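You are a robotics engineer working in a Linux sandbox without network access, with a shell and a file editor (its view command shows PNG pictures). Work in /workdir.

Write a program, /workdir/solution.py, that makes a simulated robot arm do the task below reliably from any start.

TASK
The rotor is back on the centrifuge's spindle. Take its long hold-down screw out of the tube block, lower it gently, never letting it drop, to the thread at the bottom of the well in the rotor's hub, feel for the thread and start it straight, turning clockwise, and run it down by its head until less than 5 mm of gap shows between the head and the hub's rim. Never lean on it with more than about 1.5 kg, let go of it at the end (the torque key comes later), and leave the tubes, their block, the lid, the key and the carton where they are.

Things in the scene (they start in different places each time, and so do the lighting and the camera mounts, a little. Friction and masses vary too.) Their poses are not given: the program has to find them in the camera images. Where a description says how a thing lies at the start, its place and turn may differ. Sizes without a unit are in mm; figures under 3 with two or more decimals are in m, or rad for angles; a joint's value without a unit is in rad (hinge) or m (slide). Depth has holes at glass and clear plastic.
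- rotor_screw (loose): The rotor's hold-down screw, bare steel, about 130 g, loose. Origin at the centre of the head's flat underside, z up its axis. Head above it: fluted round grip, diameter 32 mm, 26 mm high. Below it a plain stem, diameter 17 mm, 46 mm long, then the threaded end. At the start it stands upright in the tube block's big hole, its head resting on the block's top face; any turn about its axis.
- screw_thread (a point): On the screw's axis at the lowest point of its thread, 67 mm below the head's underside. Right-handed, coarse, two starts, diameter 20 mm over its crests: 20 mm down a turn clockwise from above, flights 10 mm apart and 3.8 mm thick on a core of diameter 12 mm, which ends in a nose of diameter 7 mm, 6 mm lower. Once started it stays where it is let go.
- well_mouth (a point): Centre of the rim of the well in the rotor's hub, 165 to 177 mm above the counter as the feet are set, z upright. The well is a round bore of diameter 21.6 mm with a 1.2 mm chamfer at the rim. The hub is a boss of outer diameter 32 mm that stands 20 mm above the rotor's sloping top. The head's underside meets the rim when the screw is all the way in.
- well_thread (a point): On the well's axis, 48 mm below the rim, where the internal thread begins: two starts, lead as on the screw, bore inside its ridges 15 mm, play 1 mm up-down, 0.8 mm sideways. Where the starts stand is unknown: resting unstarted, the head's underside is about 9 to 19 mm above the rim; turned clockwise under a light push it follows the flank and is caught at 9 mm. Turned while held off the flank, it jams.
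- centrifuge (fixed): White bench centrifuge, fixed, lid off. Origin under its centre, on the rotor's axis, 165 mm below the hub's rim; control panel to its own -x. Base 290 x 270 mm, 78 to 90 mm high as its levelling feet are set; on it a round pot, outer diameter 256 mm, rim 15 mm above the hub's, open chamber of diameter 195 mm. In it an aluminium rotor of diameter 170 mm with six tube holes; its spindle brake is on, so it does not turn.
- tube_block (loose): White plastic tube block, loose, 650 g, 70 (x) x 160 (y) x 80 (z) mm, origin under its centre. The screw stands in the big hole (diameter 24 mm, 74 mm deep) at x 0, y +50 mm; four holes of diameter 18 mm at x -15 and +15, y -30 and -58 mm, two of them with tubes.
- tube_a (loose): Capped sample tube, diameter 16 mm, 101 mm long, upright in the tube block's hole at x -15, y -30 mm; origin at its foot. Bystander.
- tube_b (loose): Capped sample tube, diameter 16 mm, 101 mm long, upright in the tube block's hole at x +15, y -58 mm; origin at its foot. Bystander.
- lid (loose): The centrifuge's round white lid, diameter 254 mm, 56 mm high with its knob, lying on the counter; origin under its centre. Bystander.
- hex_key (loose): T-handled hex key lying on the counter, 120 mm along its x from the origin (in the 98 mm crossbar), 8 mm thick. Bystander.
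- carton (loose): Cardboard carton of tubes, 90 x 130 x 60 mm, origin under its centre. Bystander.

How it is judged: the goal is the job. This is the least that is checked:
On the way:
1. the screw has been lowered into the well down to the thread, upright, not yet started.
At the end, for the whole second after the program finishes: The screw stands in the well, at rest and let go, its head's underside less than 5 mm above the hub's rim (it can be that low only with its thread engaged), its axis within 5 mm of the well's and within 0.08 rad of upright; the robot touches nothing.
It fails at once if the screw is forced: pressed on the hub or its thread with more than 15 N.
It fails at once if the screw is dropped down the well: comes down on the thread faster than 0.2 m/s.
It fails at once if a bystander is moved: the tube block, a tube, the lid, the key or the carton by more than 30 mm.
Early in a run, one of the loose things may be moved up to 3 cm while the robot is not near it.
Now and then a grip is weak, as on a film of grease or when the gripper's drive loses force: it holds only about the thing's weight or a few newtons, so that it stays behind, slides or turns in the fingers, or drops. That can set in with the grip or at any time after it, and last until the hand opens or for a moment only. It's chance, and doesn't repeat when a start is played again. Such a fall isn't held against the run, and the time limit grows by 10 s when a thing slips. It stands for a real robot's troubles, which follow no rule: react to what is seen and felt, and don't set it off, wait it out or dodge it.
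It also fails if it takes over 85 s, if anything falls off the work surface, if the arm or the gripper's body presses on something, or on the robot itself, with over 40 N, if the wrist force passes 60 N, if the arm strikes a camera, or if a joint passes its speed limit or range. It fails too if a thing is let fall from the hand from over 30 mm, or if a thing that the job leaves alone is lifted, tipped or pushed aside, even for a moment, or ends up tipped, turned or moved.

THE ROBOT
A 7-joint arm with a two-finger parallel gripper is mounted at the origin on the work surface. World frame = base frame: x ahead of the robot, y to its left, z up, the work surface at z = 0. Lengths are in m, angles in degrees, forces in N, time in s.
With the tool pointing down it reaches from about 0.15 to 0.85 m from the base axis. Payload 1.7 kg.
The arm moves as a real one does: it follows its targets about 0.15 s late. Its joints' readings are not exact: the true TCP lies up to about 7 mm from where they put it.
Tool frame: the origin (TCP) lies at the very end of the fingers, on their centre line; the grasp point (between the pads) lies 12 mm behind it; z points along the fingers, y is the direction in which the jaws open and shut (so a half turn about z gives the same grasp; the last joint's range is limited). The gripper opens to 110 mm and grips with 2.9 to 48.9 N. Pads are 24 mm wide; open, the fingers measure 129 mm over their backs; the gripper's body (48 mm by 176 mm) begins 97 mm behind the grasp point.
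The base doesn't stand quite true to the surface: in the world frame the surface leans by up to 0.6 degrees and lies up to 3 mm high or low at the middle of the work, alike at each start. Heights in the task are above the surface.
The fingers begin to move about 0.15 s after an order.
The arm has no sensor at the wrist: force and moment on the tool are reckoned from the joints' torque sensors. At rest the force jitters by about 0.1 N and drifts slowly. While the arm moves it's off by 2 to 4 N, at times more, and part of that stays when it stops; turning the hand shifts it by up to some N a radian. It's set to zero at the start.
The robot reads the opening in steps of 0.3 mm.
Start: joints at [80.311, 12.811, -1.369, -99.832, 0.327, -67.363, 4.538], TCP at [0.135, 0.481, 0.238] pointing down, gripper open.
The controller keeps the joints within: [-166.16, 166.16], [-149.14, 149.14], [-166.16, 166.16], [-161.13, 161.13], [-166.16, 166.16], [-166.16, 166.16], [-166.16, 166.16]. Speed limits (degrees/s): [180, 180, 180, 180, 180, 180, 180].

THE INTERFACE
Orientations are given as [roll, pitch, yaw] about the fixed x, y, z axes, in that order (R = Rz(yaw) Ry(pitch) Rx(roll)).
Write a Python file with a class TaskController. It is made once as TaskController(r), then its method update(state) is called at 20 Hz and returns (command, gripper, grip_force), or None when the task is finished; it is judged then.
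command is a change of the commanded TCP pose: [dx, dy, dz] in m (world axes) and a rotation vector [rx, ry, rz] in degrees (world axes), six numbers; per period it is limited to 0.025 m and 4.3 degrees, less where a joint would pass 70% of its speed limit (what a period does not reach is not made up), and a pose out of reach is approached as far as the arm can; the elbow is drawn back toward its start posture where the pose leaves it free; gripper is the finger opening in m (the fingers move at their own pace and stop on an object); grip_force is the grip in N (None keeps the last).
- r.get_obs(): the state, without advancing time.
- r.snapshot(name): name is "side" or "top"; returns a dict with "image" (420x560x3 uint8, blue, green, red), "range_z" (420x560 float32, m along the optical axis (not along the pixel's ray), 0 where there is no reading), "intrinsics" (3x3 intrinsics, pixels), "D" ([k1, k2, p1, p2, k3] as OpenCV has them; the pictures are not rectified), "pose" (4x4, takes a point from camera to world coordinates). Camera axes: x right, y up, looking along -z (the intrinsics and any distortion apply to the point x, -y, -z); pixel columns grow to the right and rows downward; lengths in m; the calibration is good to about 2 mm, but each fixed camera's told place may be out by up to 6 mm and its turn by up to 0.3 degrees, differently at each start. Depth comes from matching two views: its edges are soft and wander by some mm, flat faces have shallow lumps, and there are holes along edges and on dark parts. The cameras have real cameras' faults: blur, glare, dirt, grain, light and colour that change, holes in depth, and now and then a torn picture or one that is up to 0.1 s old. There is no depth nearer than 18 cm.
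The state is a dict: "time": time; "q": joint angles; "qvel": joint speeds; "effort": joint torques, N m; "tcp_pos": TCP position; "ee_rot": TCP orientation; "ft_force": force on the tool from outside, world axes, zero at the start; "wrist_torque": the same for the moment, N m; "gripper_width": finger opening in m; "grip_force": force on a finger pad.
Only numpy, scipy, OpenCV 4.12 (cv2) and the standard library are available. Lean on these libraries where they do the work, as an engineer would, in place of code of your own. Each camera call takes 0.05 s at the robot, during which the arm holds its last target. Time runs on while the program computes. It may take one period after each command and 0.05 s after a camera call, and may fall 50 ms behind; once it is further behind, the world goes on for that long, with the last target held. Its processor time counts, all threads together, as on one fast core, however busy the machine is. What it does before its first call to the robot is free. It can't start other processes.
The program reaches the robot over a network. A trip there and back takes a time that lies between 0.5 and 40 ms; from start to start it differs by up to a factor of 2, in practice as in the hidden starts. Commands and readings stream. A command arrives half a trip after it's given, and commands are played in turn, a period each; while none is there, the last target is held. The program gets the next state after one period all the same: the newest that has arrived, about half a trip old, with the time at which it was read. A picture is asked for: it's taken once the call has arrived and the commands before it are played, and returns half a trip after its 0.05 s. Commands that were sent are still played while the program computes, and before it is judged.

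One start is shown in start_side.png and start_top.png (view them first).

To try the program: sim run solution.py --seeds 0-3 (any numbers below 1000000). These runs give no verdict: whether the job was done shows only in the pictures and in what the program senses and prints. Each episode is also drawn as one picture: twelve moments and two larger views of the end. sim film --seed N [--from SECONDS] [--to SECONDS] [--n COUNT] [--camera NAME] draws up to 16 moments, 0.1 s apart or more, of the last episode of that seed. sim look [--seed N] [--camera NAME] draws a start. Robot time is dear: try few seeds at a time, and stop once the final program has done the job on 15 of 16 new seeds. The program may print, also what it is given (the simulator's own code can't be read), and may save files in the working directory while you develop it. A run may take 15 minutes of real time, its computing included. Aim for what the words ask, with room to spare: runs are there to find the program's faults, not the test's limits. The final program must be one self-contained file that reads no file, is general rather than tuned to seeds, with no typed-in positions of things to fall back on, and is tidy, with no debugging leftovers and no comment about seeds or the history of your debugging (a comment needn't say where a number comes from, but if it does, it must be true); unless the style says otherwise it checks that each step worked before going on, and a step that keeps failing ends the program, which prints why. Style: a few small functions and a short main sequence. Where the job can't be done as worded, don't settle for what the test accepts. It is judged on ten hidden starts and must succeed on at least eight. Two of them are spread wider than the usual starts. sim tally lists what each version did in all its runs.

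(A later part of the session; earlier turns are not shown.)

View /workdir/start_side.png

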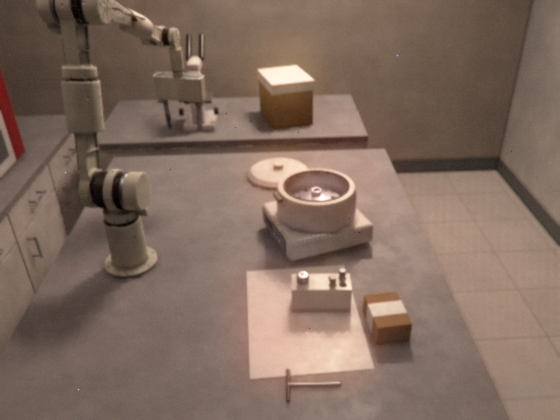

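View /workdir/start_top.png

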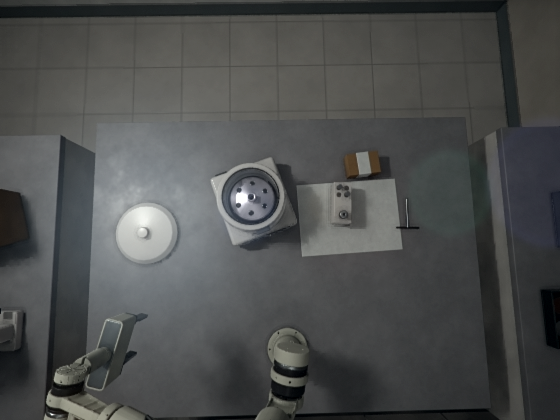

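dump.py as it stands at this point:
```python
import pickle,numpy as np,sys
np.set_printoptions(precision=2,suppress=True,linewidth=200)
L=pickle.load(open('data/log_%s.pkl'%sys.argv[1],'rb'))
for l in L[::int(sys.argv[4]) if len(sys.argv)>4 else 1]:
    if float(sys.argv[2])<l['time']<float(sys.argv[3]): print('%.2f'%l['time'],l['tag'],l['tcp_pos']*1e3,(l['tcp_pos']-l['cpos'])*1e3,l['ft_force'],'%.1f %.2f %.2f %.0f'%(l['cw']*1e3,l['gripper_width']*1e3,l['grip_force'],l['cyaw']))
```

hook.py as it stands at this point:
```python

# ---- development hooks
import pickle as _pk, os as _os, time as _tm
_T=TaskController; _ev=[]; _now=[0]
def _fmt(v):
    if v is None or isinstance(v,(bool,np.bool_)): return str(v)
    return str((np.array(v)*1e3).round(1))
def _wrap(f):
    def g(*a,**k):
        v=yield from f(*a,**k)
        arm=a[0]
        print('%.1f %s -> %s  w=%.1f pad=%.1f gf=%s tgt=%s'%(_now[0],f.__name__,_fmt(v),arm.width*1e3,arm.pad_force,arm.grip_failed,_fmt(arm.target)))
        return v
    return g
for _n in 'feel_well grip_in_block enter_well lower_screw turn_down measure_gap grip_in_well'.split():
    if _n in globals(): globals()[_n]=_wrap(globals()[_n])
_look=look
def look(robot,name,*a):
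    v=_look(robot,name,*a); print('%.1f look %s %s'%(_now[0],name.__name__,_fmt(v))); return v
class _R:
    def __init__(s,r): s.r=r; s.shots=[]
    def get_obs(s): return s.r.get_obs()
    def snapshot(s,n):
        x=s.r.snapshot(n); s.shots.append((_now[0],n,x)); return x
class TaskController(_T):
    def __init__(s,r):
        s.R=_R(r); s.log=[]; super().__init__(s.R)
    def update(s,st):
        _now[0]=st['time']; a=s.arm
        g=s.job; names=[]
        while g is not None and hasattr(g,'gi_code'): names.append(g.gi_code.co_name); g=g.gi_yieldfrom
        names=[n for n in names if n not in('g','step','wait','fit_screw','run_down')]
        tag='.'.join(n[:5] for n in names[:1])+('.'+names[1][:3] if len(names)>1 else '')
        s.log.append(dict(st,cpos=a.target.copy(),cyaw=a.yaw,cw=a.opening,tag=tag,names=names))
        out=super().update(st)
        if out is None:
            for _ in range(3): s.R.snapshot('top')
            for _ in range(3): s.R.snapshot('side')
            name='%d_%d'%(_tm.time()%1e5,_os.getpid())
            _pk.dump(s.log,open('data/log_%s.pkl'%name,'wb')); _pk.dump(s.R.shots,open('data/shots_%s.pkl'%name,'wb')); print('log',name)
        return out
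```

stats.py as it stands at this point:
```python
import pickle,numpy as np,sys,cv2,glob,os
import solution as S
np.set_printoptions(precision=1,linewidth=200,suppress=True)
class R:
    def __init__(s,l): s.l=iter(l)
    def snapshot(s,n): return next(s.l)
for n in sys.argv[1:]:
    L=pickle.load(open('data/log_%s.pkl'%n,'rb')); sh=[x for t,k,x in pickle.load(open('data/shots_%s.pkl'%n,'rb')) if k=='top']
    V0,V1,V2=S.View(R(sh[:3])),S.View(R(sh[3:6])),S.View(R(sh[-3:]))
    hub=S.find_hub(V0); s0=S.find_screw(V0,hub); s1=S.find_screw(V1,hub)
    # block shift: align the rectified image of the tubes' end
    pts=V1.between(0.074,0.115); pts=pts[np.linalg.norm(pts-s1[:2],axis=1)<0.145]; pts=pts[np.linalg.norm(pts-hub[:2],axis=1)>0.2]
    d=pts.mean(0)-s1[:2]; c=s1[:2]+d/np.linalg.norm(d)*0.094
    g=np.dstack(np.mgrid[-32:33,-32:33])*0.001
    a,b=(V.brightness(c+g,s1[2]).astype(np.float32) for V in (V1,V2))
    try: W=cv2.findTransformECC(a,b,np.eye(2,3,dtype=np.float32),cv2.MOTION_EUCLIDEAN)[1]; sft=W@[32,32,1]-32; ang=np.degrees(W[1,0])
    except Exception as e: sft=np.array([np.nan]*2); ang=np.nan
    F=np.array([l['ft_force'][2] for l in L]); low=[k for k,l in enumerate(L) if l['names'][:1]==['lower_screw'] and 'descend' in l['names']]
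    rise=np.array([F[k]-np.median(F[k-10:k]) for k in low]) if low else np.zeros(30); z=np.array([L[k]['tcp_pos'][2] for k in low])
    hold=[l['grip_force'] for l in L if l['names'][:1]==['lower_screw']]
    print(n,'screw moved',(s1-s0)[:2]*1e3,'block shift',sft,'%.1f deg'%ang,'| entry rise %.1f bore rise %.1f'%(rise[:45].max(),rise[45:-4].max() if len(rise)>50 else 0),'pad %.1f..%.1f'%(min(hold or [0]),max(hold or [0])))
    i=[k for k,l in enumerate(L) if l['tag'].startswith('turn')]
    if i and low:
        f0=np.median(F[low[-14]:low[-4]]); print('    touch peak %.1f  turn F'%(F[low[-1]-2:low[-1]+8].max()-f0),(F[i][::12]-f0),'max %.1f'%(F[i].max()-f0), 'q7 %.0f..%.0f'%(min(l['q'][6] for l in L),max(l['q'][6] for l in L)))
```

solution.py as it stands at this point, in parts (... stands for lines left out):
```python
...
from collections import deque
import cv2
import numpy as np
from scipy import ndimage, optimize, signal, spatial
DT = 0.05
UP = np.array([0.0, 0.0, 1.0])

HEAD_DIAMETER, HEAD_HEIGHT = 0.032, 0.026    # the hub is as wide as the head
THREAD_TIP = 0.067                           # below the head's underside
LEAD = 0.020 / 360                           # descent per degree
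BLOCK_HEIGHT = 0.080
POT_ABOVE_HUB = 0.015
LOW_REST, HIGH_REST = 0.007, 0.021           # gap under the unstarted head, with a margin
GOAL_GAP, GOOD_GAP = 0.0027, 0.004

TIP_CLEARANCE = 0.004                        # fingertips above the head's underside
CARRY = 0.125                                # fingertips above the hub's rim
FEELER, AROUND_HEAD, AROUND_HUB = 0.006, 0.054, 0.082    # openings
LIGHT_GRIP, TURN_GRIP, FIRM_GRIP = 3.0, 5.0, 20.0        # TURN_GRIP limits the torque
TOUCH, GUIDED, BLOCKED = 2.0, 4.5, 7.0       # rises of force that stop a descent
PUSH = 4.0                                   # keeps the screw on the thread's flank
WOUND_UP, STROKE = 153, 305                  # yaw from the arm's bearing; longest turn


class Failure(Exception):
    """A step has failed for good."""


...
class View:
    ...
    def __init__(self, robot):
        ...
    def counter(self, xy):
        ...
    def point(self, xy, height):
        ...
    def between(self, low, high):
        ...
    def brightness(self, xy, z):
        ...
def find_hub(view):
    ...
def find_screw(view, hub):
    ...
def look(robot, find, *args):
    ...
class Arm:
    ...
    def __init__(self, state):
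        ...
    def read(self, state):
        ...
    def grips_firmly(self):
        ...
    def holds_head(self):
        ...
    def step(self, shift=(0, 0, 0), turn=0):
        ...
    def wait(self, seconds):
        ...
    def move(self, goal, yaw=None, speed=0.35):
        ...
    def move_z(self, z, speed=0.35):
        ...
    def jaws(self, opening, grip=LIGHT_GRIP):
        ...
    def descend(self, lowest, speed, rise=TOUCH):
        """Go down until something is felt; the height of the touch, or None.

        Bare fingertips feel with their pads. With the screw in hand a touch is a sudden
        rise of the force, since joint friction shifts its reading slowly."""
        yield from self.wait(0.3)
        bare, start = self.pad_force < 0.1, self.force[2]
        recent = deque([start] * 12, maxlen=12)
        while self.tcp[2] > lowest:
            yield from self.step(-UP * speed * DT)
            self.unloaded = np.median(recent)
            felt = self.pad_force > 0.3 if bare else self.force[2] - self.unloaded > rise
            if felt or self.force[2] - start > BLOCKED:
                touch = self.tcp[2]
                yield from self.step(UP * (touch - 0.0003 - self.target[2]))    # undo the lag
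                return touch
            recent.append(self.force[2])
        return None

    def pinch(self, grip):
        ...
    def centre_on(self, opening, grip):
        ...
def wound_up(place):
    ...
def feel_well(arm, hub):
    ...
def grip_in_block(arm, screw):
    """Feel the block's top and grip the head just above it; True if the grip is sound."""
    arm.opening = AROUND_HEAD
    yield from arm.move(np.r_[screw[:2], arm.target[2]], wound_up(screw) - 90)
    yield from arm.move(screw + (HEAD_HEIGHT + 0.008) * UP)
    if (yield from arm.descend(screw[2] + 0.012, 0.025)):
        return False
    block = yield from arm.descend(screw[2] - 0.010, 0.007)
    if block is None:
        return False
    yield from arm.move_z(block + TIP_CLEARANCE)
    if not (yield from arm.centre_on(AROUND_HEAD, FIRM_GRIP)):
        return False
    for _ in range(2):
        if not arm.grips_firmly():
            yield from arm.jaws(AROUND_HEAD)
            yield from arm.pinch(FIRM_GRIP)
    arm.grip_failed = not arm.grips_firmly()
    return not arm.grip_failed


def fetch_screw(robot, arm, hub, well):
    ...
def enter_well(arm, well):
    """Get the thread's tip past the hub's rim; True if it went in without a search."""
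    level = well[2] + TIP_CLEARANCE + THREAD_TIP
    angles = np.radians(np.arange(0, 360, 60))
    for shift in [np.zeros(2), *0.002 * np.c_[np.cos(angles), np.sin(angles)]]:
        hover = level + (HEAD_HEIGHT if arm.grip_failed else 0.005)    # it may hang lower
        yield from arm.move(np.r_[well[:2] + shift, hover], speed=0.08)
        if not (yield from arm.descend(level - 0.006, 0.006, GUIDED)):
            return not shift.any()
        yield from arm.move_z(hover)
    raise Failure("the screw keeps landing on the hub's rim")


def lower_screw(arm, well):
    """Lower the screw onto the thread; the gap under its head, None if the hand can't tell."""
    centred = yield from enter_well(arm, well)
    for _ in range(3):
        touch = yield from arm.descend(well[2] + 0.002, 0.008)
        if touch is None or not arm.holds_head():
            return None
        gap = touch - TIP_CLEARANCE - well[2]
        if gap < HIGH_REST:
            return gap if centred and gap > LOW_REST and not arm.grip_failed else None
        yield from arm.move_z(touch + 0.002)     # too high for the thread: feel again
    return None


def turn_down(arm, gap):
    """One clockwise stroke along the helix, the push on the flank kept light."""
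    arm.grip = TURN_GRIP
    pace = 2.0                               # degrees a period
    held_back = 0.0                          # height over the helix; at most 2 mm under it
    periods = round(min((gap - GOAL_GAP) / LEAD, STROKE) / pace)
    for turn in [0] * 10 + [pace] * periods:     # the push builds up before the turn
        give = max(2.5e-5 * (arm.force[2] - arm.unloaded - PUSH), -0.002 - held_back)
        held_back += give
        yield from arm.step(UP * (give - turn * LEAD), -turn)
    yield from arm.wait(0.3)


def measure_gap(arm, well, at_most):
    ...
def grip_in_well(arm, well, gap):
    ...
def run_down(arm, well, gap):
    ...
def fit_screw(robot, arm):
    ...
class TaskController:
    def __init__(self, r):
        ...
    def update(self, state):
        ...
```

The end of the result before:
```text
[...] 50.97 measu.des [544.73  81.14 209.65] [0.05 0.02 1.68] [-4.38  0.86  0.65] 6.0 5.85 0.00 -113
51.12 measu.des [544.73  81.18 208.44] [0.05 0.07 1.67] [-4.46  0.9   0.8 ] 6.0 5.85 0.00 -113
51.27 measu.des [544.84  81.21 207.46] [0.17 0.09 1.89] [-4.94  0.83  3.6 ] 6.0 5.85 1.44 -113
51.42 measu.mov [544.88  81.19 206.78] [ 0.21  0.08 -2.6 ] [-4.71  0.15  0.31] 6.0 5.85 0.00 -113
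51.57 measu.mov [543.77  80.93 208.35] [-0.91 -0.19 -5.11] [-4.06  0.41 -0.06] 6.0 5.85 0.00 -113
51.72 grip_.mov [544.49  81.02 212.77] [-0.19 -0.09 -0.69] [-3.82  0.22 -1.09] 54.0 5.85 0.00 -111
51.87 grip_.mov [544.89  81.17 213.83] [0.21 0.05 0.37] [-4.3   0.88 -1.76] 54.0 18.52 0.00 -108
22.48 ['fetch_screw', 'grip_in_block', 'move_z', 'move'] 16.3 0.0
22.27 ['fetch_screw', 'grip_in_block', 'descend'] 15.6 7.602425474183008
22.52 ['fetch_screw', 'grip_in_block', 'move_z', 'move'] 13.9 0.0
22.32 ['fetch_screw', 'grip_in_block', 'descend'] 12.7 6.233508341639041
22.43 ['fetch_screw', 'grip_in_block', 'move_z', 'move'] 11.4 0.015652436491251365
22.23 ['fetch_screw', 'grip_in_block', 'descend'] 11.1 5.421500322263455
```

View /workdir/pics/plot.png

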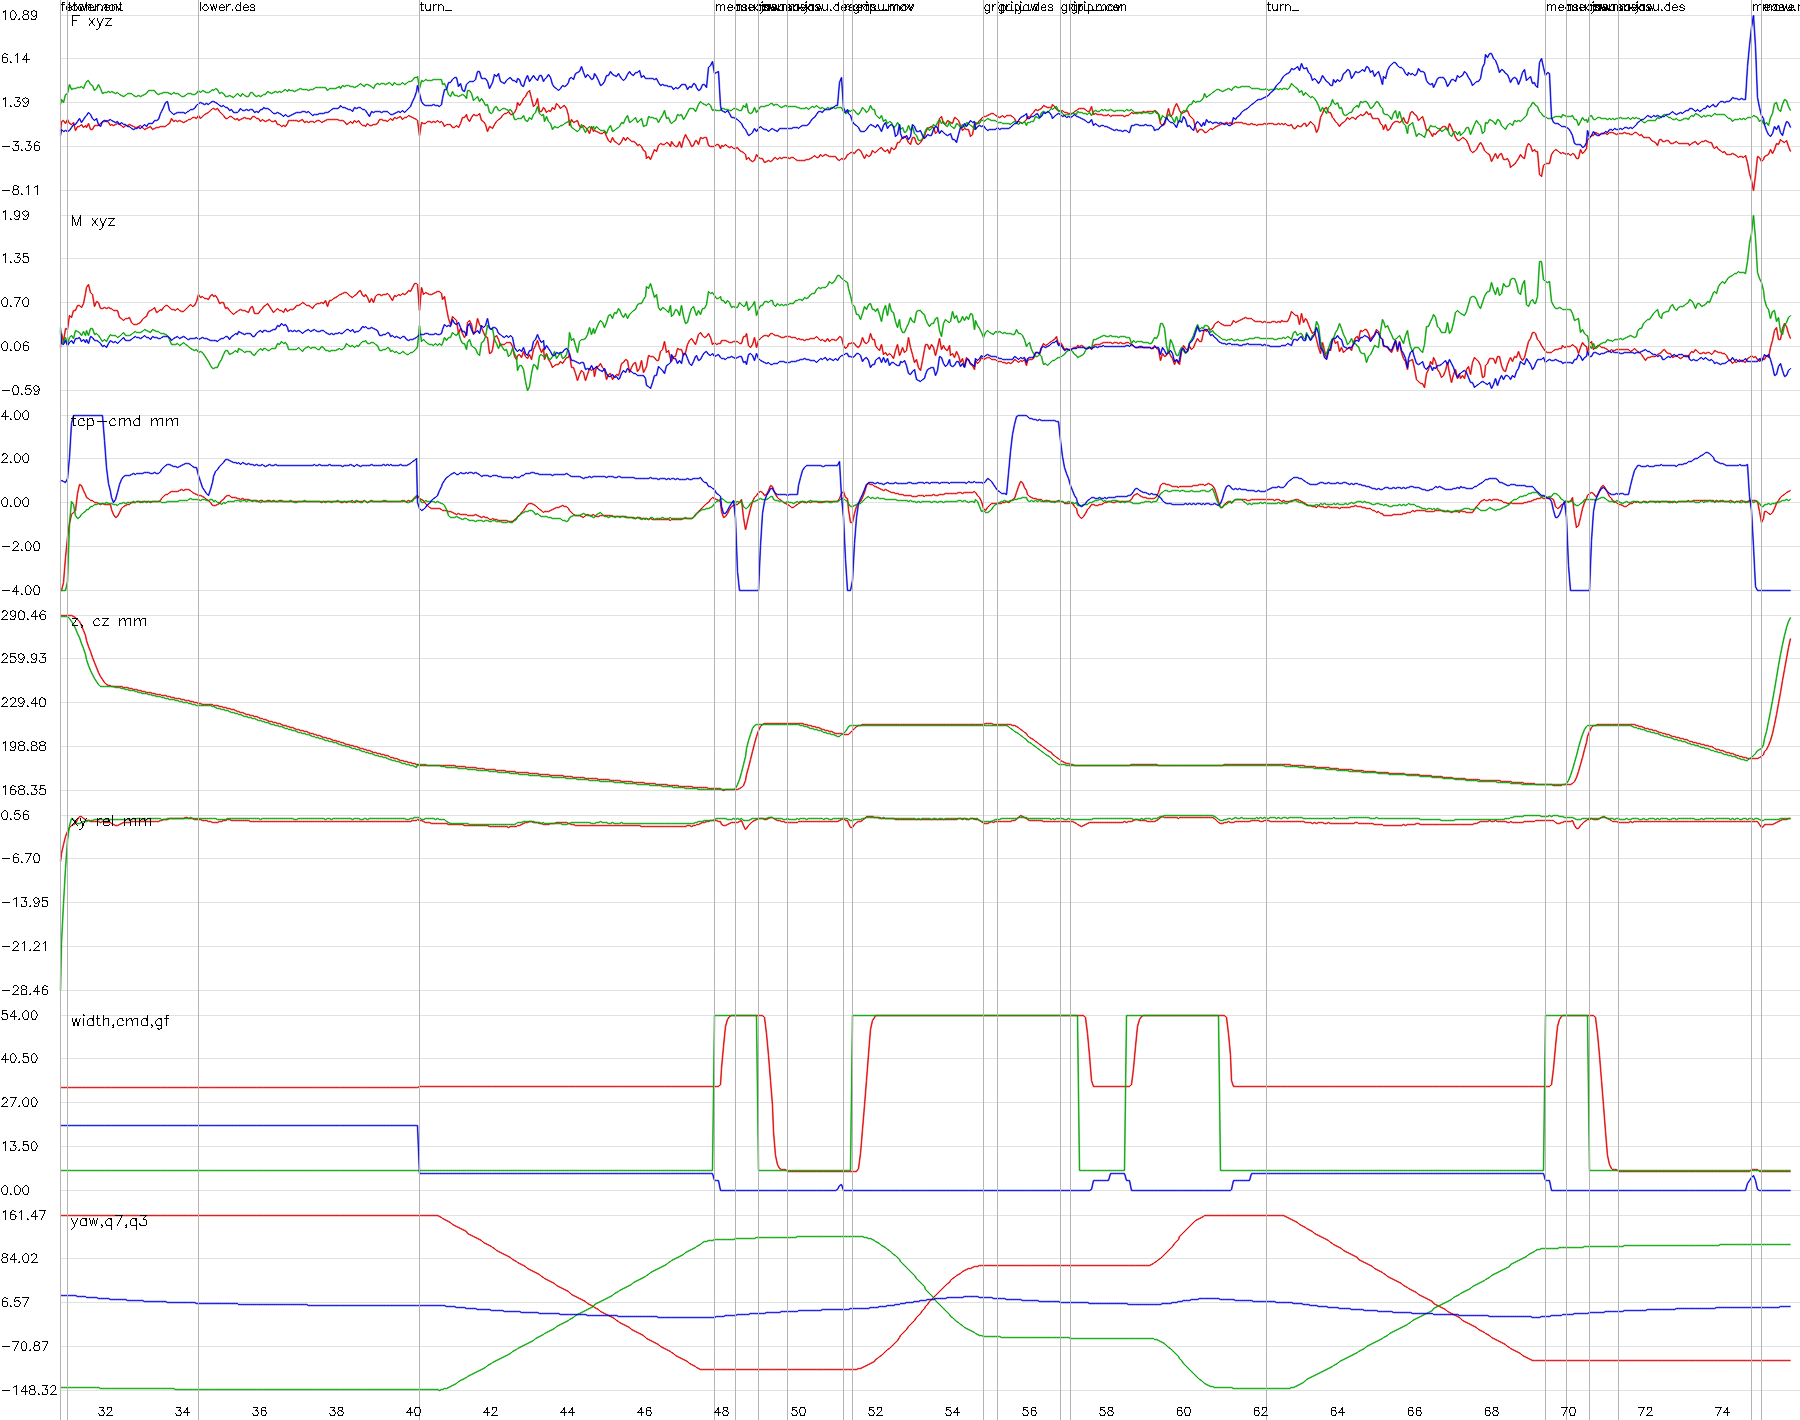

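```bash
cd /workdir; python3 - <<'E'
import pickle,numpy as np
np.set_printoptions(precision=2,suppress=True,linewidth=220)
for n in '24466_25884 24425_25885 24137_20161 23641_11797 23643_11801 23104_5406 23813_17059'.split():
    L=pickle.load(open('data/log_%s.pkl'%n,'rb'))
    i=np.array([k for k,l in enumerate(L) if l['tag'].startswith('turn')])
    for seg in np.split(i,np.nonzero(np.diff(i)>1)[0]+1):
        e=np.array([l['effort'][6] for l in L])
        print(n,'rest %.2f |'%e[seg[0]-10:seg[0]+8].mean(),np.array([e[k:k+8].mean() for k in seg[12:-6:8]]),'sd %.3f'%np.diff(e[seg]).std(), 'after %.2f'%e[seg[-1]+10:seg[-1]+20].mean())
    for name in ('feel_well',):
        j=[k for k,l in enumerate(L) if l['names'][:1]==[name] and k and L[k]['cyaw']-L[k-1]['cyaw']>1.5]
    j=[k for k,l in enumerate(L) if l['names'][:2]==['fetch_screw','grip_in_block'] and L[k]['cyaw']-L[k-1]['cyaw']<-1.5]
    if j: print('     free cw %.2f'%e[j[6:]].mean())
E
cat > injD.py <<'E'
def run_down(arm, well, gap):
    y0=arm.yaw; base=well[2]+TIP_CLEARANCE
    for d in (8,4,0,-4,-8,-12,-18,-26,-40,-70,-110,-150,-165,-172):
        yield from arm.move_z(base+0.0225); yield from arm.wait(0.2)
        yield from arm.move(arm.target,y0+d)
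        t=yield from arm.descend(base+0.005,0.008)
        f=arm.force[2]-arm.unloaded
        yield from arm.wait(0.15)
        print('%.1f turn %d gap %s F %.1f pad %.1f'%(_now[0],d,_fmt(t and t-base),arm.force[2]-arm.unloaded,arm.pad_force),_fmt(arm.tcp-arm.target))
        if _now[0]>81: break
    raise Failure('probe over')
E
cat solution.py hook.py injD.py > devD.py; sim run devD.py --seeds 103
```

```text
24466_25884 rest 0.13 | [ 0.48  0.38  0.42  0.36  0.22  0.07  0.19  0.04 -0.03 -0.16 -0.27 -0.28 -0.27 -0.37 -0.14 -0.04 -0.06] sd 0.085 after -0.03
24466_25884 rest -0.00 | [ 0.25  0.31  0.1   0.22  0.23  0.3   0.13  0.01 -0.11 -0.11 -0.16 -0.31 -0.43 -0.39 -0.27 -0.09] sd 0.097 after -0.07
     free cw 0.23
24425_25885 rest -0.09 | [0.11 0.09 0.08 0.13 0.09 0.08 0.09 0.1  0.13 0.08 0.11 0.13 0.13 0.1  0.13 0.12 0.14 0.14 0.11] sd 0.066 after 0.06
     free cw 0.07
24137_20161 rest -0.14 | [0.11 0.11 0.06 0.08 0.11 0.11 0.16 0.11 0.12 0.15 0.16 0.23 0.2  0.19 0.19 0.18 0.1  0.14 0.12] sd 0.071 after 0.04
     free cw 0.05
23641_11797 rest 0.48 | [ 0.66  0.6   0.51  0.42  0.34  0.13  0.   -0.24 -0.26 -0.16 -0.21 -0.19 -0.27 -0.18 -0.01  0.11  0.32  0.43] sd 0.074 after 0.45
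     free cw 0.23
23643_11801 rest -0.19 | [ 0.01  0.05  0.13  0.11  0.1   0.11  0.09  0.1   0.06 -0.    0.   -0.1  -0.11 -0.15 -0.17] sd 0.065 after -0.16
     free cw 0.02
23104_5406 rest -0.28 | [-0.29 -0.08 -0.02  0.05  0.08  0.09  0.12  0.09 -0.   -0.06 -0.1  -0.21 -0.29 -0.41 -0.39 -0.49] sd 0.065 after -0.54
23813_17059 rest -0.14 | [ 0.08 -0.02 -0.01  0.01  0.03  0.13  0.25  0.3   0.37  0.41  0.45] sd 0.094 after 0.54
     free cw 0.03
seed 103: ran (72.73 s, 0.09 s of it while the program computed)
  peaks (forces smoothed over 0.04 s; joint_speed as a share of its limit): {'wrist_N': 10.29, 'joint_speed': 0.42}
  printed:
    0.0 look find_hub [546.5  95.6 162. ]
    15.1 feel_well -> [544.7  81.1 164.5]  w=53.9 pad=0.0 gf=False tgt=[544.7  81.1 214.5]
    15.1 look find_screw [ 459.3 -389.6   68. ]
    26.9 grip_in_block -> True  w=31.5 pad=20.0 gf=False tgt=[ 457.1 -404.2   76.5]
    34.6 enter_well -> True  w=31.5 pad=20.0 gf=False tgt=[544.7  81.1 227.6]
    40.3 lower_screw -> 17.9  w=31.5 pad=20.0 gf=False tgt=[544.7  81.1 186.1]
    43.2 turn 8 gap 11.2 F 4.8 pad 20.0 [ 0.5 -0.1  0.1]
    46.1 turn 4 gap 11.1 F 4.2 pad 20.0 [ 0.4 -0.1  0.1]
    48.0 turn 0 gap 18.8 F 2.0 pad 20.0 [ 0.2  0.2 -0.4]
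    49.9 turn -4 gap 18.9 F 3.6 pad 20.0 [ 0.4  0.2 -0.1]
    51.8 turn -8 gap 19.3 F 3.4 pad 20.0 [ 0.5  0.3 -0.2]
    53.6 turn -12 gap 19.6 F 3.5 pad 20.0 [ 0.5  0.2 -0.1]
    55.4 turn -18 gap 19.4 F 5.0 pad 20.0 [0.6 0.  0. ]
    57.3 turn -26 gap 19.2 F 4.6 pad 20.0 [ 0.5 -0.  -0. ]
    59.3 turn -40 gap 18.4 F 6.0 pad 20.0 [ 0.5 -0.2  0. ]
    61.7 turn -70 gap 16.8 F 7.0 pad 20.0 [ 0.4 -0.1  0. ]
    64.6 turn -110 gap 14.7 F 2.0 pad 20.0 [0.2 0.1 0.2]
    67.8 turn -150 gap 12.5 F 1.8 pad 20.0 [0.4 0.2 0.3]
    69.4 turn -165 gap 23.3 F 2.1 pad 20.0 [ 0.5 -0.1 -0.9]
    70.9 turn -172 gap 22.7 F 1.8 pad 20.0 [ 0.4 -0.1 -0.9]
    Stopped: probe over.
    log 24684_27877
seed 103 drawn, picture: /workdir/pics/film_25_103.png
1 run
```

```bash
cd /workdir; python3 plot.py 24684_27877 39 72; python3 dump.py 24684_27877 67.2 71
```

View /workdir/pics/plot.png

```text
67.24 desce [544.76  81.1  183.88] [0.07 0.02 1.72] [-1.5  -3.44  0.16] 6.0 31.52 19.97 11
67.29 desce [544.76  81.12 183.45] [0.07 0.04 1.69] [-1.52 -3.4   0.12] 6.0 31.52 19.97 11
67.34 desce [544.76  81.13 183.08] [0.07 0.05 1.72] [-1.69 -3.37  0.47] 6.0 31.52 19.97 11
67.39 desce [544.76  81.13 182.68] [0.07 0.05 1.72] [-1.56 -3.53  0.16] 6.0 31.52 19.97 11
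67.44 desce [544.73  81.13 182.27] [0.04 0.05 1.71] [-1.52 -3.48  0.28] 6.0 31.52 19.97 11
67.49 desce [544.71  81.14 181.86] [0.02 0.06 1.7 ] [-1.36 -3.52  0.29] 6.0 31.52 19.97 11
67.54 desce [544.75  81.14 181.53] [0.06 0.06 1.77] [-1.49 -3.38  0.47] 6.0 31.52 19.97 11
67.59 desce [544.74  81.16 181.16] [0.04 0.07 1.8 ] [-1.66 -3.11  1.52] 6.0 31.52 19.97 11
67.64 desce [544.85  81.14 180.97] [0.16 0.06 2.01] [-2.38 -3.15  3.99] 6.0 31.52 19.98 11
67.69 desce [545.02  81.18 180.9 ] [0.33 0.1  0.22] [-2.79 -3.06  5.29] 6.0 31.52 19.99 11
67.74  [545.18  81.19 180.87] [0.49 0.11 0.2 ] [-2.99 -2.93  5.97] 6.0 31.52 19.99 11
67.79  [545.15  81.24 180.88] [0.46 0.16 0.2 ] [-2.68 -3.12  2.97] 6.0 31.52 19.98 11
67.84  [545.12  81.24 180.96] [0.43 0.16 0.28] [-2.72 -3.09  2.  ] 6.0 31.52 19.98 11
67.89 move_.mov [545.11  81.28 180.94] [ 0.42  0.2  -0.5 ] [-2.64 -3.1   1.97] 6.0 31.52 19.98 11
67.94 move_.mov [545.08  81.28 180.98] [ 0.39  0.2  -2.37] [-2.41 -3.09  1.58] 6.0 31.52 19.98 11
67.99 move_.mov [544.95  81.28 181.04] [ 0.25  0.2  -4.77] [-2.   -3.31 -1.03] 6.0 31.52 19.97 11
68.04 move_.mov [544.59  81.16 181.27] [-0.11  0.08 -7.02] [-0.97 -3.04 -3.23] 6.0 31.52 19.96 11
68.09 move_.mov [543.88  81.16 182.01] [-0.82  0.08 -8.19] [-0.93 -2.41 -3.66] 6.0 31.52 19.96 11
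68.14 move_.mov [543.55  81.29 183.75] [-1.14  0.21 -7.21] [-1.21 -1.88 -4.22] 6.0 31.52 19.96 11
68.19  [543.72  81.28 186.15] [-0.98  0.2  -4.81] [-1.71 -1.7  -4.47] 6.0 31.52 19.96 11
68.24  [544.11  81.22 188.37] [-0.58  0.13 -2.59] [-2.19 -2.24 -4.56] 6.0 31.52 19.96 11
68.29  [544.37  81.18 189.83] [-0.33  0.1  -1.12] [-2.24 -2.24 -4.56] 6.0 31.52 19.96 11
68.34  [544.45  81.15 190.61] [-0.25  0.07 -0.35] [-2.45 -2.3  -4.51] 6.0 31.52 19.96 11
68.39 move [544.47  81.14 190.87] [-0.22  0.06 -0.09] [-2.64 -2.1  -4.57] 6.0 31.52 19.96 10
68.44 move [544.46  81.1  190.96] [-0.23  0.02 -0.  ] [-2.55 -2.3  -4.62] 6.0 31.52 19.96 8
68.49 move [544.46  81.19 190.98] [-0.23  0.11  0.02] [-2.92 -2.05 -4.54] 6.0 31.52 19.96 4
68.54 move [544.5   81.26 191.18] [-0.2   0.18  0.22] [-3.39 -2.51 -4.43] 6.0 31.52 19.96 0
68.59 move [544.55  81.36 191.63] [-0.15  0.28  0.67] [-3.74 -2.43 -4.64] 6.0 31.52 19.96 -2
68.64 move [544.49  81.32 191.95] [-0.2   0.24  0.99] [-4.2  -2.57 -4.09] 6.0 31.52 19.97 -4
68.69 desce [544.52  81.32 192.12] [-0.18  0.24  1.16] [-5.34 -2.35 -4.04] 6.0 31.52 19.97 -4
68.74 desce [544.55  81.32 192.2 ] [-0.15  0.24  1.24] [-5.14 -2.15 -3.79] 6.0 31.52 19.97 -4
68.79 desce [544.5   81.35 192.21] [-0.19  0.27  1.25] [-5.21 -2.67 -3.24] 6.0 31.52 19.97 -4
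68.84 desce [544.51  81.44 192.19] [-0.18  0.36  1.23] [-5.33 -2.74 -3.2 ] 6.0 31.52 19.97 -4
68.89 desce [544.49  81.41 192.16] [-0.2   0.33  1.2 ] [-5.26 -2.49 -3.5 ] 6.0 31.52 19.97 -4
68.94 desce [544.51  81.35 192.17] [-0.18  0.27  1.21] [-5.31 -2.32 -3.5 ] 6.0 31.52 19.97 -4
68.99 desce [544.58  81.33 192.17] [-0.11  0.25  1.61] [-5.27 -2.9  -3.  ] 6.0 31.52 19.97 -4
69.04 desce [544.65  81.3  192.12] [-0.04  0.22  1.96] [-5.42 -3.06 -2.15] 6.0 31.52 19.97 -4
69.09 desce [544.77  81.31 192.06] [0.07 0.23 2.3 ] [-5.35 -2.98 -1.96] 6.0 31.52 19.97 -4
69.14 desce [544.98  81.3  191.98] [0.29 0.22 2.62] [-5.32 -3.14 -1.81] 6.0 31.52 19.98 -4
69.19 desce [545.22  81.21 191.72] [0.53 0.13 2.76] [-5.46 -3.26 -1.07] 6.0 31.52 19.98 -4
69.24 desce [545.25  81.08 191.28] [ 0.56  0.   -0.14] [-5.2 -3.  -0.8] 6.0 31.52 19.98 -4
69.29  [545.18  81.01 190.74] [ 0.49 -0.07 -0.68] [-4.94 -3.1  -1.16] 6.0 31.52 19.98 -4
69.34  [545.18  80.99 190.55] [ 0.49 -0.09 -0.87] [-5.14 -3.21 -1.73] 6.0 31.52 19.97 -4
69.39  [545.22  80.98 190.52] [ 0.53 -0.1  -0.9 ] [-4.97 -3.07 -1.37] 6.0 31.52 19.97 -4
69.44 move_.mov [545.03  80.98 190.48] [ 0.33 -0.1  -0.9 ] [-4.46 -3.29 -2.08] 6.0 31.52 19.97 -4
69.49 move_.mov [544.99  81.02 190.56] [ 0.29 -0.06 -0.7 ] [-4.29 -3.27 -3.44] 6.0 31.52 19.97 -4
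69.54 move_.mov [545.    81.07 190.65] [ 0.31 -0.01 -0.47] [-4.17 -3.54 -3.84] 6.0 31.52 19.97 -4
69.59 move_.mov [544.98  81.02 190.76] [ 0.28 -0.06 -0.25] [-4.18 -3.44 -3.93] 6.0 31.52 19.97 -4
69.64 move_.mov [544.93  81.04 190.84] [ 0.23 -0.04 -0.12] [-4.13 -3.45 -3.79] 6.0 31.52 19.97 -4
69.69  [544.87  81.09 190.89] [ 0.18  0.01 -0.07] [-4.04 -3.55 -3.88] 6.0 31.52 19.97 -4
69.74  [544.82  81.11 190.96] [0.12 0.03 0.  ] [-3.82 -3.69 -3.67] 6.0 31.52 19.97 -4
69.79  [544.78  81.1  191.03] [0.09 0.02 0.07] [-3.9  -3.54 -3.8 ] 6.0 31.52 19.97 -4
69.84  [544.74  81.14 191.1 ] [0.05 0.06 0.14] [-3.85 -3.57 -3.96] 6.0 31.52 19.97 -4
69.89 move [544.74  81.15 191.18] [0.04 0.07 0.22] [-3.9  -3.54 -3.96] 6.0 31.52 19.97 -4
69.94 move [544.71  81.16 191.2 ] [0.02 0.08 0.24] [-3.95 -3.58 -4.05] 6.0 31.52 19.97 -6
69.99 move [544.7   81.2  191.26] [0.01 0.12 0.3 ] [-4.09 -3.7  -4.12] 6.0 31.52 19.97 -8
70.04 move [544.7   81.24 191.25] [0.01 0.16 0.29] [-4.14 -3.49 -4.09] 6.0 31.52 19.97 -10
70.09 move [544.58  81.34 191.3 ] [-0.11  0.26  0.34] [-4.42 -2.79 -3.54] 6.0 31.52 19.97 -11
70.14 desce [544.32  81.39 191.44] [-0.38  0.31  0.48] [-3.83 -3.19 -3.83] 6.0 31.52 19.97 -11
70.19 desce [544.16  81.35 191.59] [-0.53  0.27  0.63] [-3.99 -2.47 -3.26] 6.0 31.52 19.97 -11
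70.24 desce [544.13  81.32 191.7 ] [-0.56  0.24  0.74] [-3.73 -2.68 -3.24] 6.0 31.52 19.97 -11
70.29 desce [544.22  81.31 191.78] [-0.47  0.23  0.82] [-4.2  -2.61 -3.36] 6.0 31.52 19.97 -11
70.34 desce [544.28  81.33 191.78] [-0.41  0.25  0.82] [-4.45 -2.85 -3.55] 6.0 31.52 19.97 -11
70.39 desce [544.31  81.28 191.74] [-0.38  0.2   0.78] [-4.49 -2.68 -3.35] 6.0 31.52 19.98 -11
70.44 desce [544.39  81.21 191.74] [-0.31  0.13  1.18] [-4.39 -3.03 -3.07] 6.0 31.52 19.98 -11
70.49 desce [544.39  81.24 191.64] [-0.3   0.16  1.48] [-4.53 -3.36 -2.73] 6.0 31.52 19.98 -11
70.54 desce [544.56  81.17 191.64] [-0.13  0.09  1.88] [-4.71 -3.31 -2.37] 6.0 31.52 19.98 -11
70.59 desce [544.65  81.21 191.49] [-0.05  0.13  2.13] [-4.7  -3.41 -2.27] 6.0 31.52 19.98 -11
70.64 desce [544.81  81.2  191.39] [0.11 0.12 2.43] [-5.   -3.73 -2.1 ] 6.0 31.52 19.98 -11
70.69 desce [545.09  81.08 191.15] [ 0.4  -0.    2.59] [-5.06 -4.06 -1.18] 6.0 31.52 19.98 -11
70.74 desce [545.19  80.99 190.75] [ 0.49 -0.09 -0.1 ] [-4.72 -4.09 -0.96] 6.0 31.52 19.98 -11
70.79  [545.13  80.91 190.25] [ 0.44 -0.17 -0.6 ] [-4.28 -3.98 -1.63] 6.0 31.52 19.98 -11
70.84  [545.07  80.98 190.06] [ 0.38 -0.1  -0.79] [-4.09 -4.07 -1.81] 6.0 31.52 19.97 -11
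70.89  [545.1   80.95 190.  ] [ 0.4  -0.13 -0.85] [-3.88 -4.   -1.6 ] 6.0 31.52 19.97 -11
```

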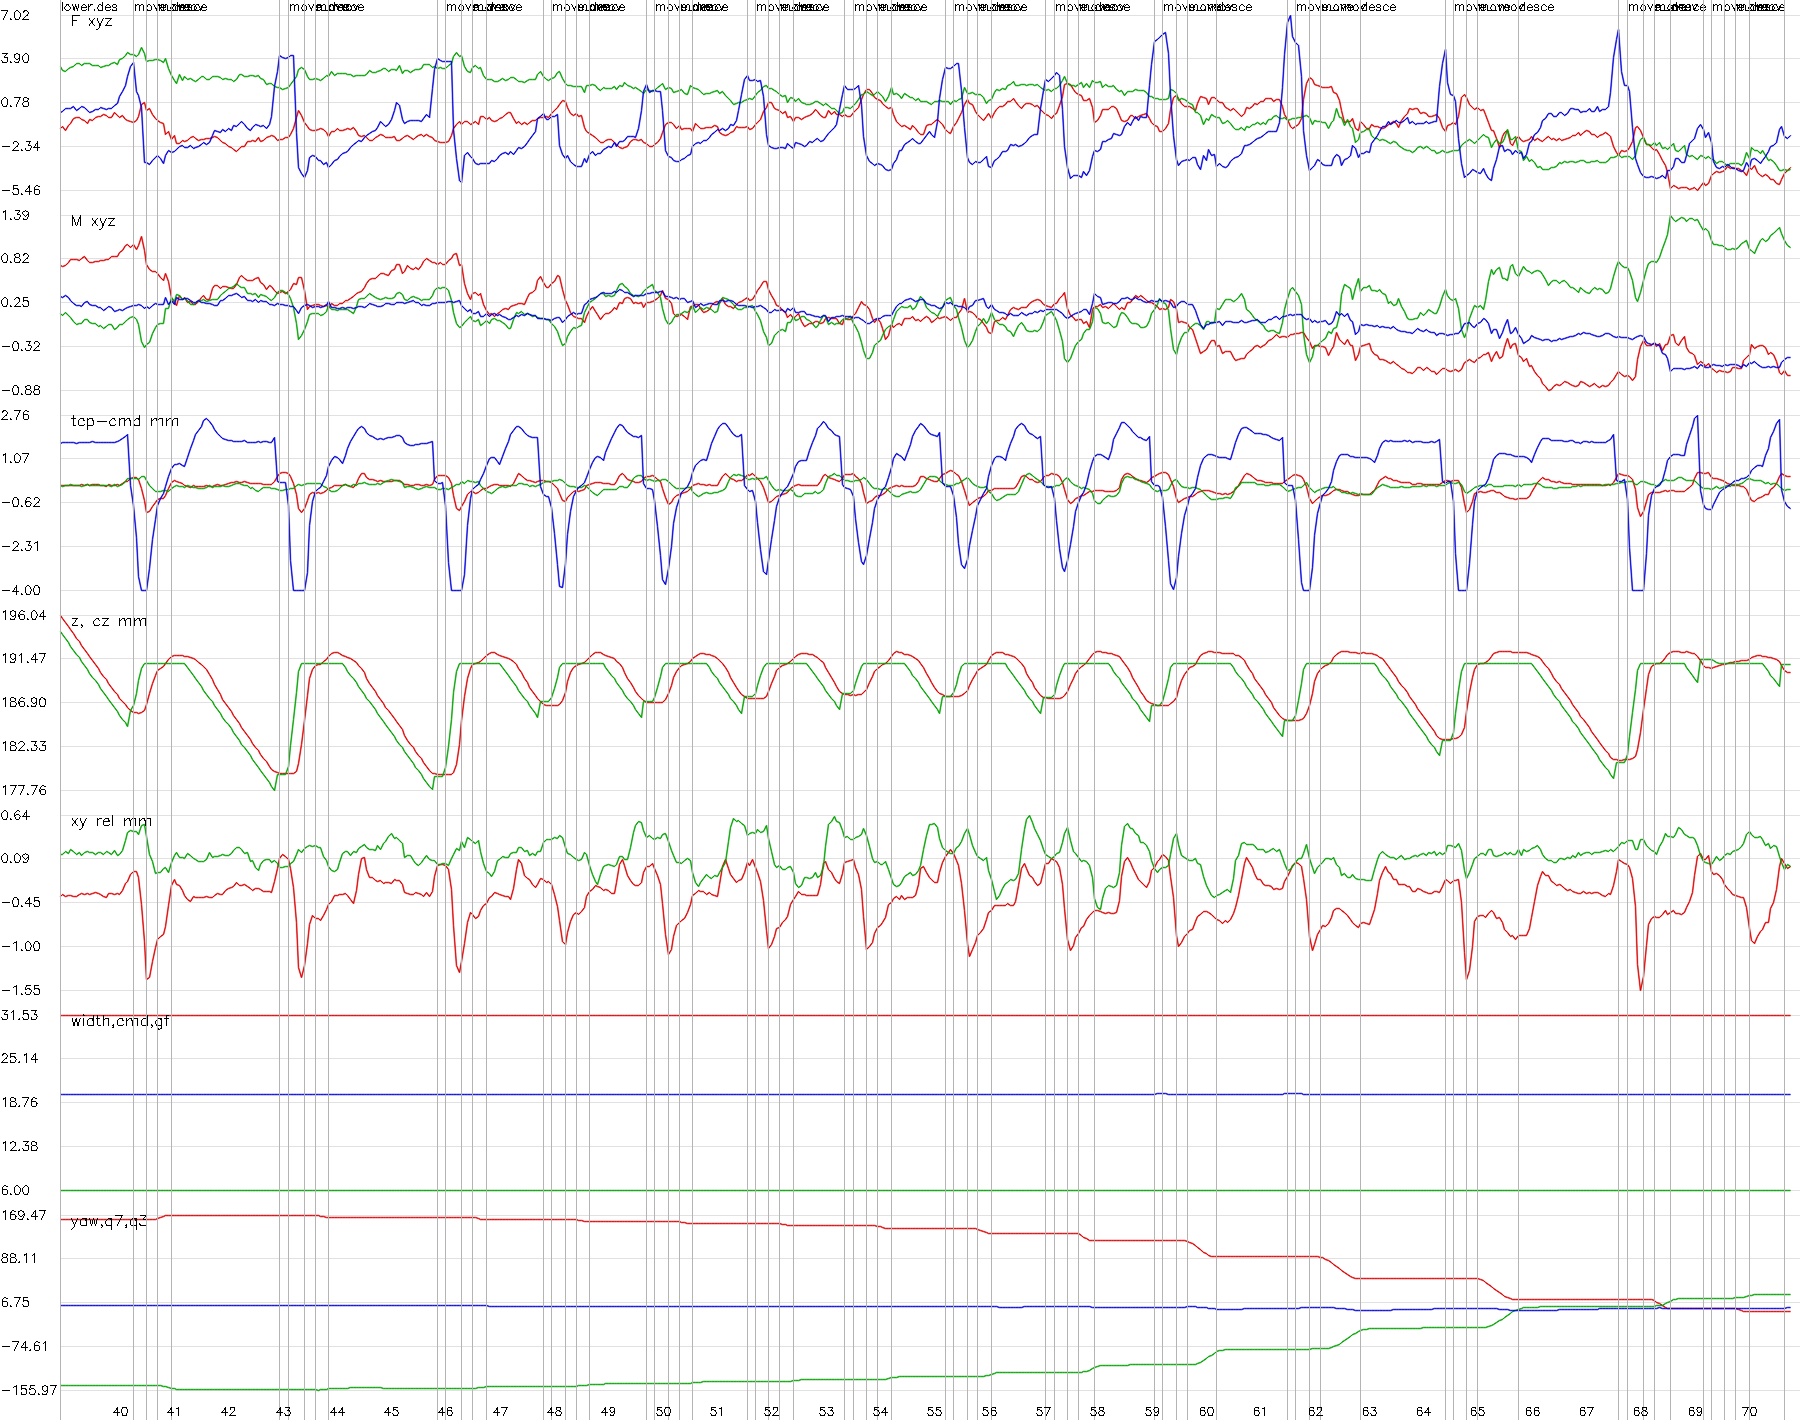

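```bash
cd /workdir; cp solution.py v2.py; python3 - <<'E'
s=open('solution.py').read()
def rep(a,b):
    global s
    assert s.count(a)==1,a
    s=s.replace(a,b)
rep('''GOAL_GAP, GOOD_GAP =''','''EDGE_GAP = 0.015                             # above it the tip may sit on the edge of a start
GOAL_GAP, GOOD_GAP =''')
rep("WOUND_UP, STROKE = 153, 305                  # yaw from the arm's bearing; longest turn","WOUND_UP, STROKE = 158, 312                  # yaw from the arm's bearing; turn left from there")
rep('''        rise of the force, since joint friction shifts its reading slowly."""
        yield from self.wait(0.3)
        bare, start = self.pad_force < 0.1, self.force[2]
''','''        rise of the force: joint friction shifts its reading too, but fast only as the
        arm sets off."""
        yield from self.wait(0.3)
        bare, start, under_way = self.pad_force < 0.1, self.force[2], self.tcp[2] - 0.004
''')
rep('''            felt = self.pad_force > 0.3 if bare else self.force[2] - self.unloaded > rise
''','''            limit = rise if self.tcp[2] < under_way else FIRM_TOUCH
            felt = self.pad_force > 0.3 if bare else self.force[2] - self.unloaded > limit
''')
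s=s.replace("TOUCH, GUIDED, BLOCKED = 2.0, 4.5, 7.0       #","TOUCH, FIRM_TOUCH, BLOCKED = 2.0, 4.5, 7.0   #").replace("0.006, GUIDED)","0.006, FIRM_TOUCH)")
a=s.index('def lower_screw'); b=s.index('def turn_down')
s=s[:a]+'''def lower_screw(arm, well):
    """Lower the screw onto the thread's flank; the gap under its head, None if the hand can't tell.

    On the edge of a start the thread would jam. So after a high touch the screw is lifted
    clear, turned on a little and lowered again, until two touches lie on the same flank."""
    centred = yield from enter_well(arm, well)
    last = np.inf
    for _ in range(4):
        touch = yield from arm.descend(well[2] + 0.002, 0.007)
        if touch is None or not arm.holds_head():
            return None
        gap = touch - TIP_CLEARANCE - well[2]
        if gap < EDGE_GAP or abs(gap - last) < 0.0035:
            return gap if centred and LOW_REST < gap < HIGH_REST and not arm.grip_failed else None
        last = gap
        yield from arm.move_z(touch + 0.011)
        yield from arm.move(arm.target, arm.yaw - 40)
    raise Failure("the thread's flank can't be felt")


'''+s[b:]
rep("pace = 2.0 ","pace = 2.4 ")
rep('''    periods = round(min((gap - GOAL_GAP) / LEAD, STROKE) / pace)
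''','''    room = STROKE - (wound_up(arm.target) - arm.yaw)
    periods = round(min((gap - GOAL_GAP) / LEAD, room) / pace)
''')
rep("arm.descend(screw[2] - 0.010, 0.007)","arm.descend(screw[2] - 0.010, 0.006)")
open('solution.py','w').write(s)
h=open('hook.py').read()
h=h.replace("_look=look","""_ds=Arm.descend
def _d(arm,*a):
    held=arm.holds_head(); v=yield from _ds(arm,*a)
    if held and v: print('   %.1f touch z %s yaw %.0f'%(_now[0],_fmt(v),arm.yaw))
    return v
_d.__code__=_d.__code__.replace(co_name='g'); Arm.descend=_d
_look=look""")
open('hook.py','w').write(h)
t=open('stats.py').read()
t=t.replace("rise[45:-4].max()","np.sort(rise[45:])[-12]")
open('stats.py','w').write(t)
E
cat solution.py hook.py > dev.py; sim run dev.py --seeds 102-103 | tee out2.txt;  python3 stats.py $(grep -o 'log [0-9_]*' out2.txt | cut -c5-)
```

```text
seed 102: ran (59.44 s, 0.05 s of it while the program computed)
  peaks (forces smoothed over 0.04 s; joint_speed as a share of its limit): {'wrist_N': 13.45, 'joint_speed': 0.42}
  printed:
    0.0 look find_hub [537.8 132.7 179.9]
    15.8 feel_well -> [533.  124.3 172.5]  w=53.9 pad=0.0 gf=False tgt=[533.  124.3 222.5]
    15.8 look find_screw [ 365.9 -227.2   81.9]
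    27.9 grip_in_block -> True  w=31.5 pad=20.0 gf=False tgt=[ 360.5 -235.5   79.4]
    35.2 enter_well -> True  w=31.5 pad=20.0 gf=False tgt=[533.  124.3 235.9]
       41.5 touch z 195.8 yaw 171
       44.9 touch z 194.6 yaw 131
    44.9 lower_screw -> 18.1  w=31.5 pad=20.0 gf=False tgt=[533.  124.3 194.3]
    51.4 turn_down -> None  w=31.8 pad=5.0 gf=False tgt=[533.  124.3 179.4]
    56.8 measure_gap -> 2.6  w=5.8 pad=0.0 gf=False tgt=[533.  124.3 207.1]
    Done: the gap under the head is 2.6 mm.
    log 24883_28893
seed 103: ran (72.39 s)
  peaks (forces smoothed over 0.04 s; joint_speed as a share of its limit): {'wrist_N': 13.49, 'joint_speed': 0.43}
  printed:
    0.0 look find_hub [546.5  95.6 162. ]
    15.0 feel_well -> [544.6  81.1 164.4]  w=53.9 pad=0.0 gf=False tgt=[544.6  81.1 214.4]
    15.0 look find_screw [ 459.2 -389.6   67.9]
    26.9 grip_in_block -> True  w=31.5 pad=20.0 gf=False tgt=[ 457.  -404.2   76.6]
    34.5 enter_well -> True  w=31.5 pad=20.0 gf=False tgt=[544.6  81.1 227.8]
       41.9 touch z 180.7 yaw 166
    41.9 lower_screw -> 12.3  w=31.5 pad=20.0 gf=False tgt=[544.6  81.1 180.4]
    46.2 turn_down -> None  w=31.8 pad=5.0 gf=False tgt=[544.6  81.1 169.3]
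    49.1 measure_gap -> 16.8  w=5.8 pad=0.0 gf=False tgt=[544.6  81.1 213.2]
    58.0 grip_in_well -> None  w=31.8 pad=5.0 gf=False tgt=[544.4  81.3 185.2]
    64.1 turn_down -> None  w=31.8 pad=5.0 gf=False tgt=[544.4  81.3 169.1]
    69.7 measure_gap -> -0.0  w=5.8 pad=0.0 gf=False tgt=[544.6  81.1 196.4]
    Done: the gap under the head is -0.0 mm.
    log 24944_28894
seed 102 drawn, picture: /workdir/pics/film_27_102.png
seed 103 drawn, picture: /workdir/pics/film_27_103.png
2 run
24883_28893 screw moved [-0.1  0.1] block shift [-0.1  0.1] 0.0 deg | entry rise 0.4 bore rise 0.9 pad 20.0..20.0
    touch peak 5.2  turn F [4.  2.4 3.8 4.5 4.9 3.6 5.1 4.8 3.3 5.6 4.7] max 5.7 q7 -153..156
24944_28894 screw moved [0.  0.3] block shift [-0. -0.] -0.1 deg | entry rise 3.3 bore rise 2.6 pad 20.0..20.0
    touch peak 3.3  turn F [ 2.9  2.2  4.3  4.   3.4  4.6  4.5  3.7  0.  -0.2 -0.6 -0.  -0.4  0.7  0.5 -0.2  4.5  3.3] max 5.3 q7 -153..101
```

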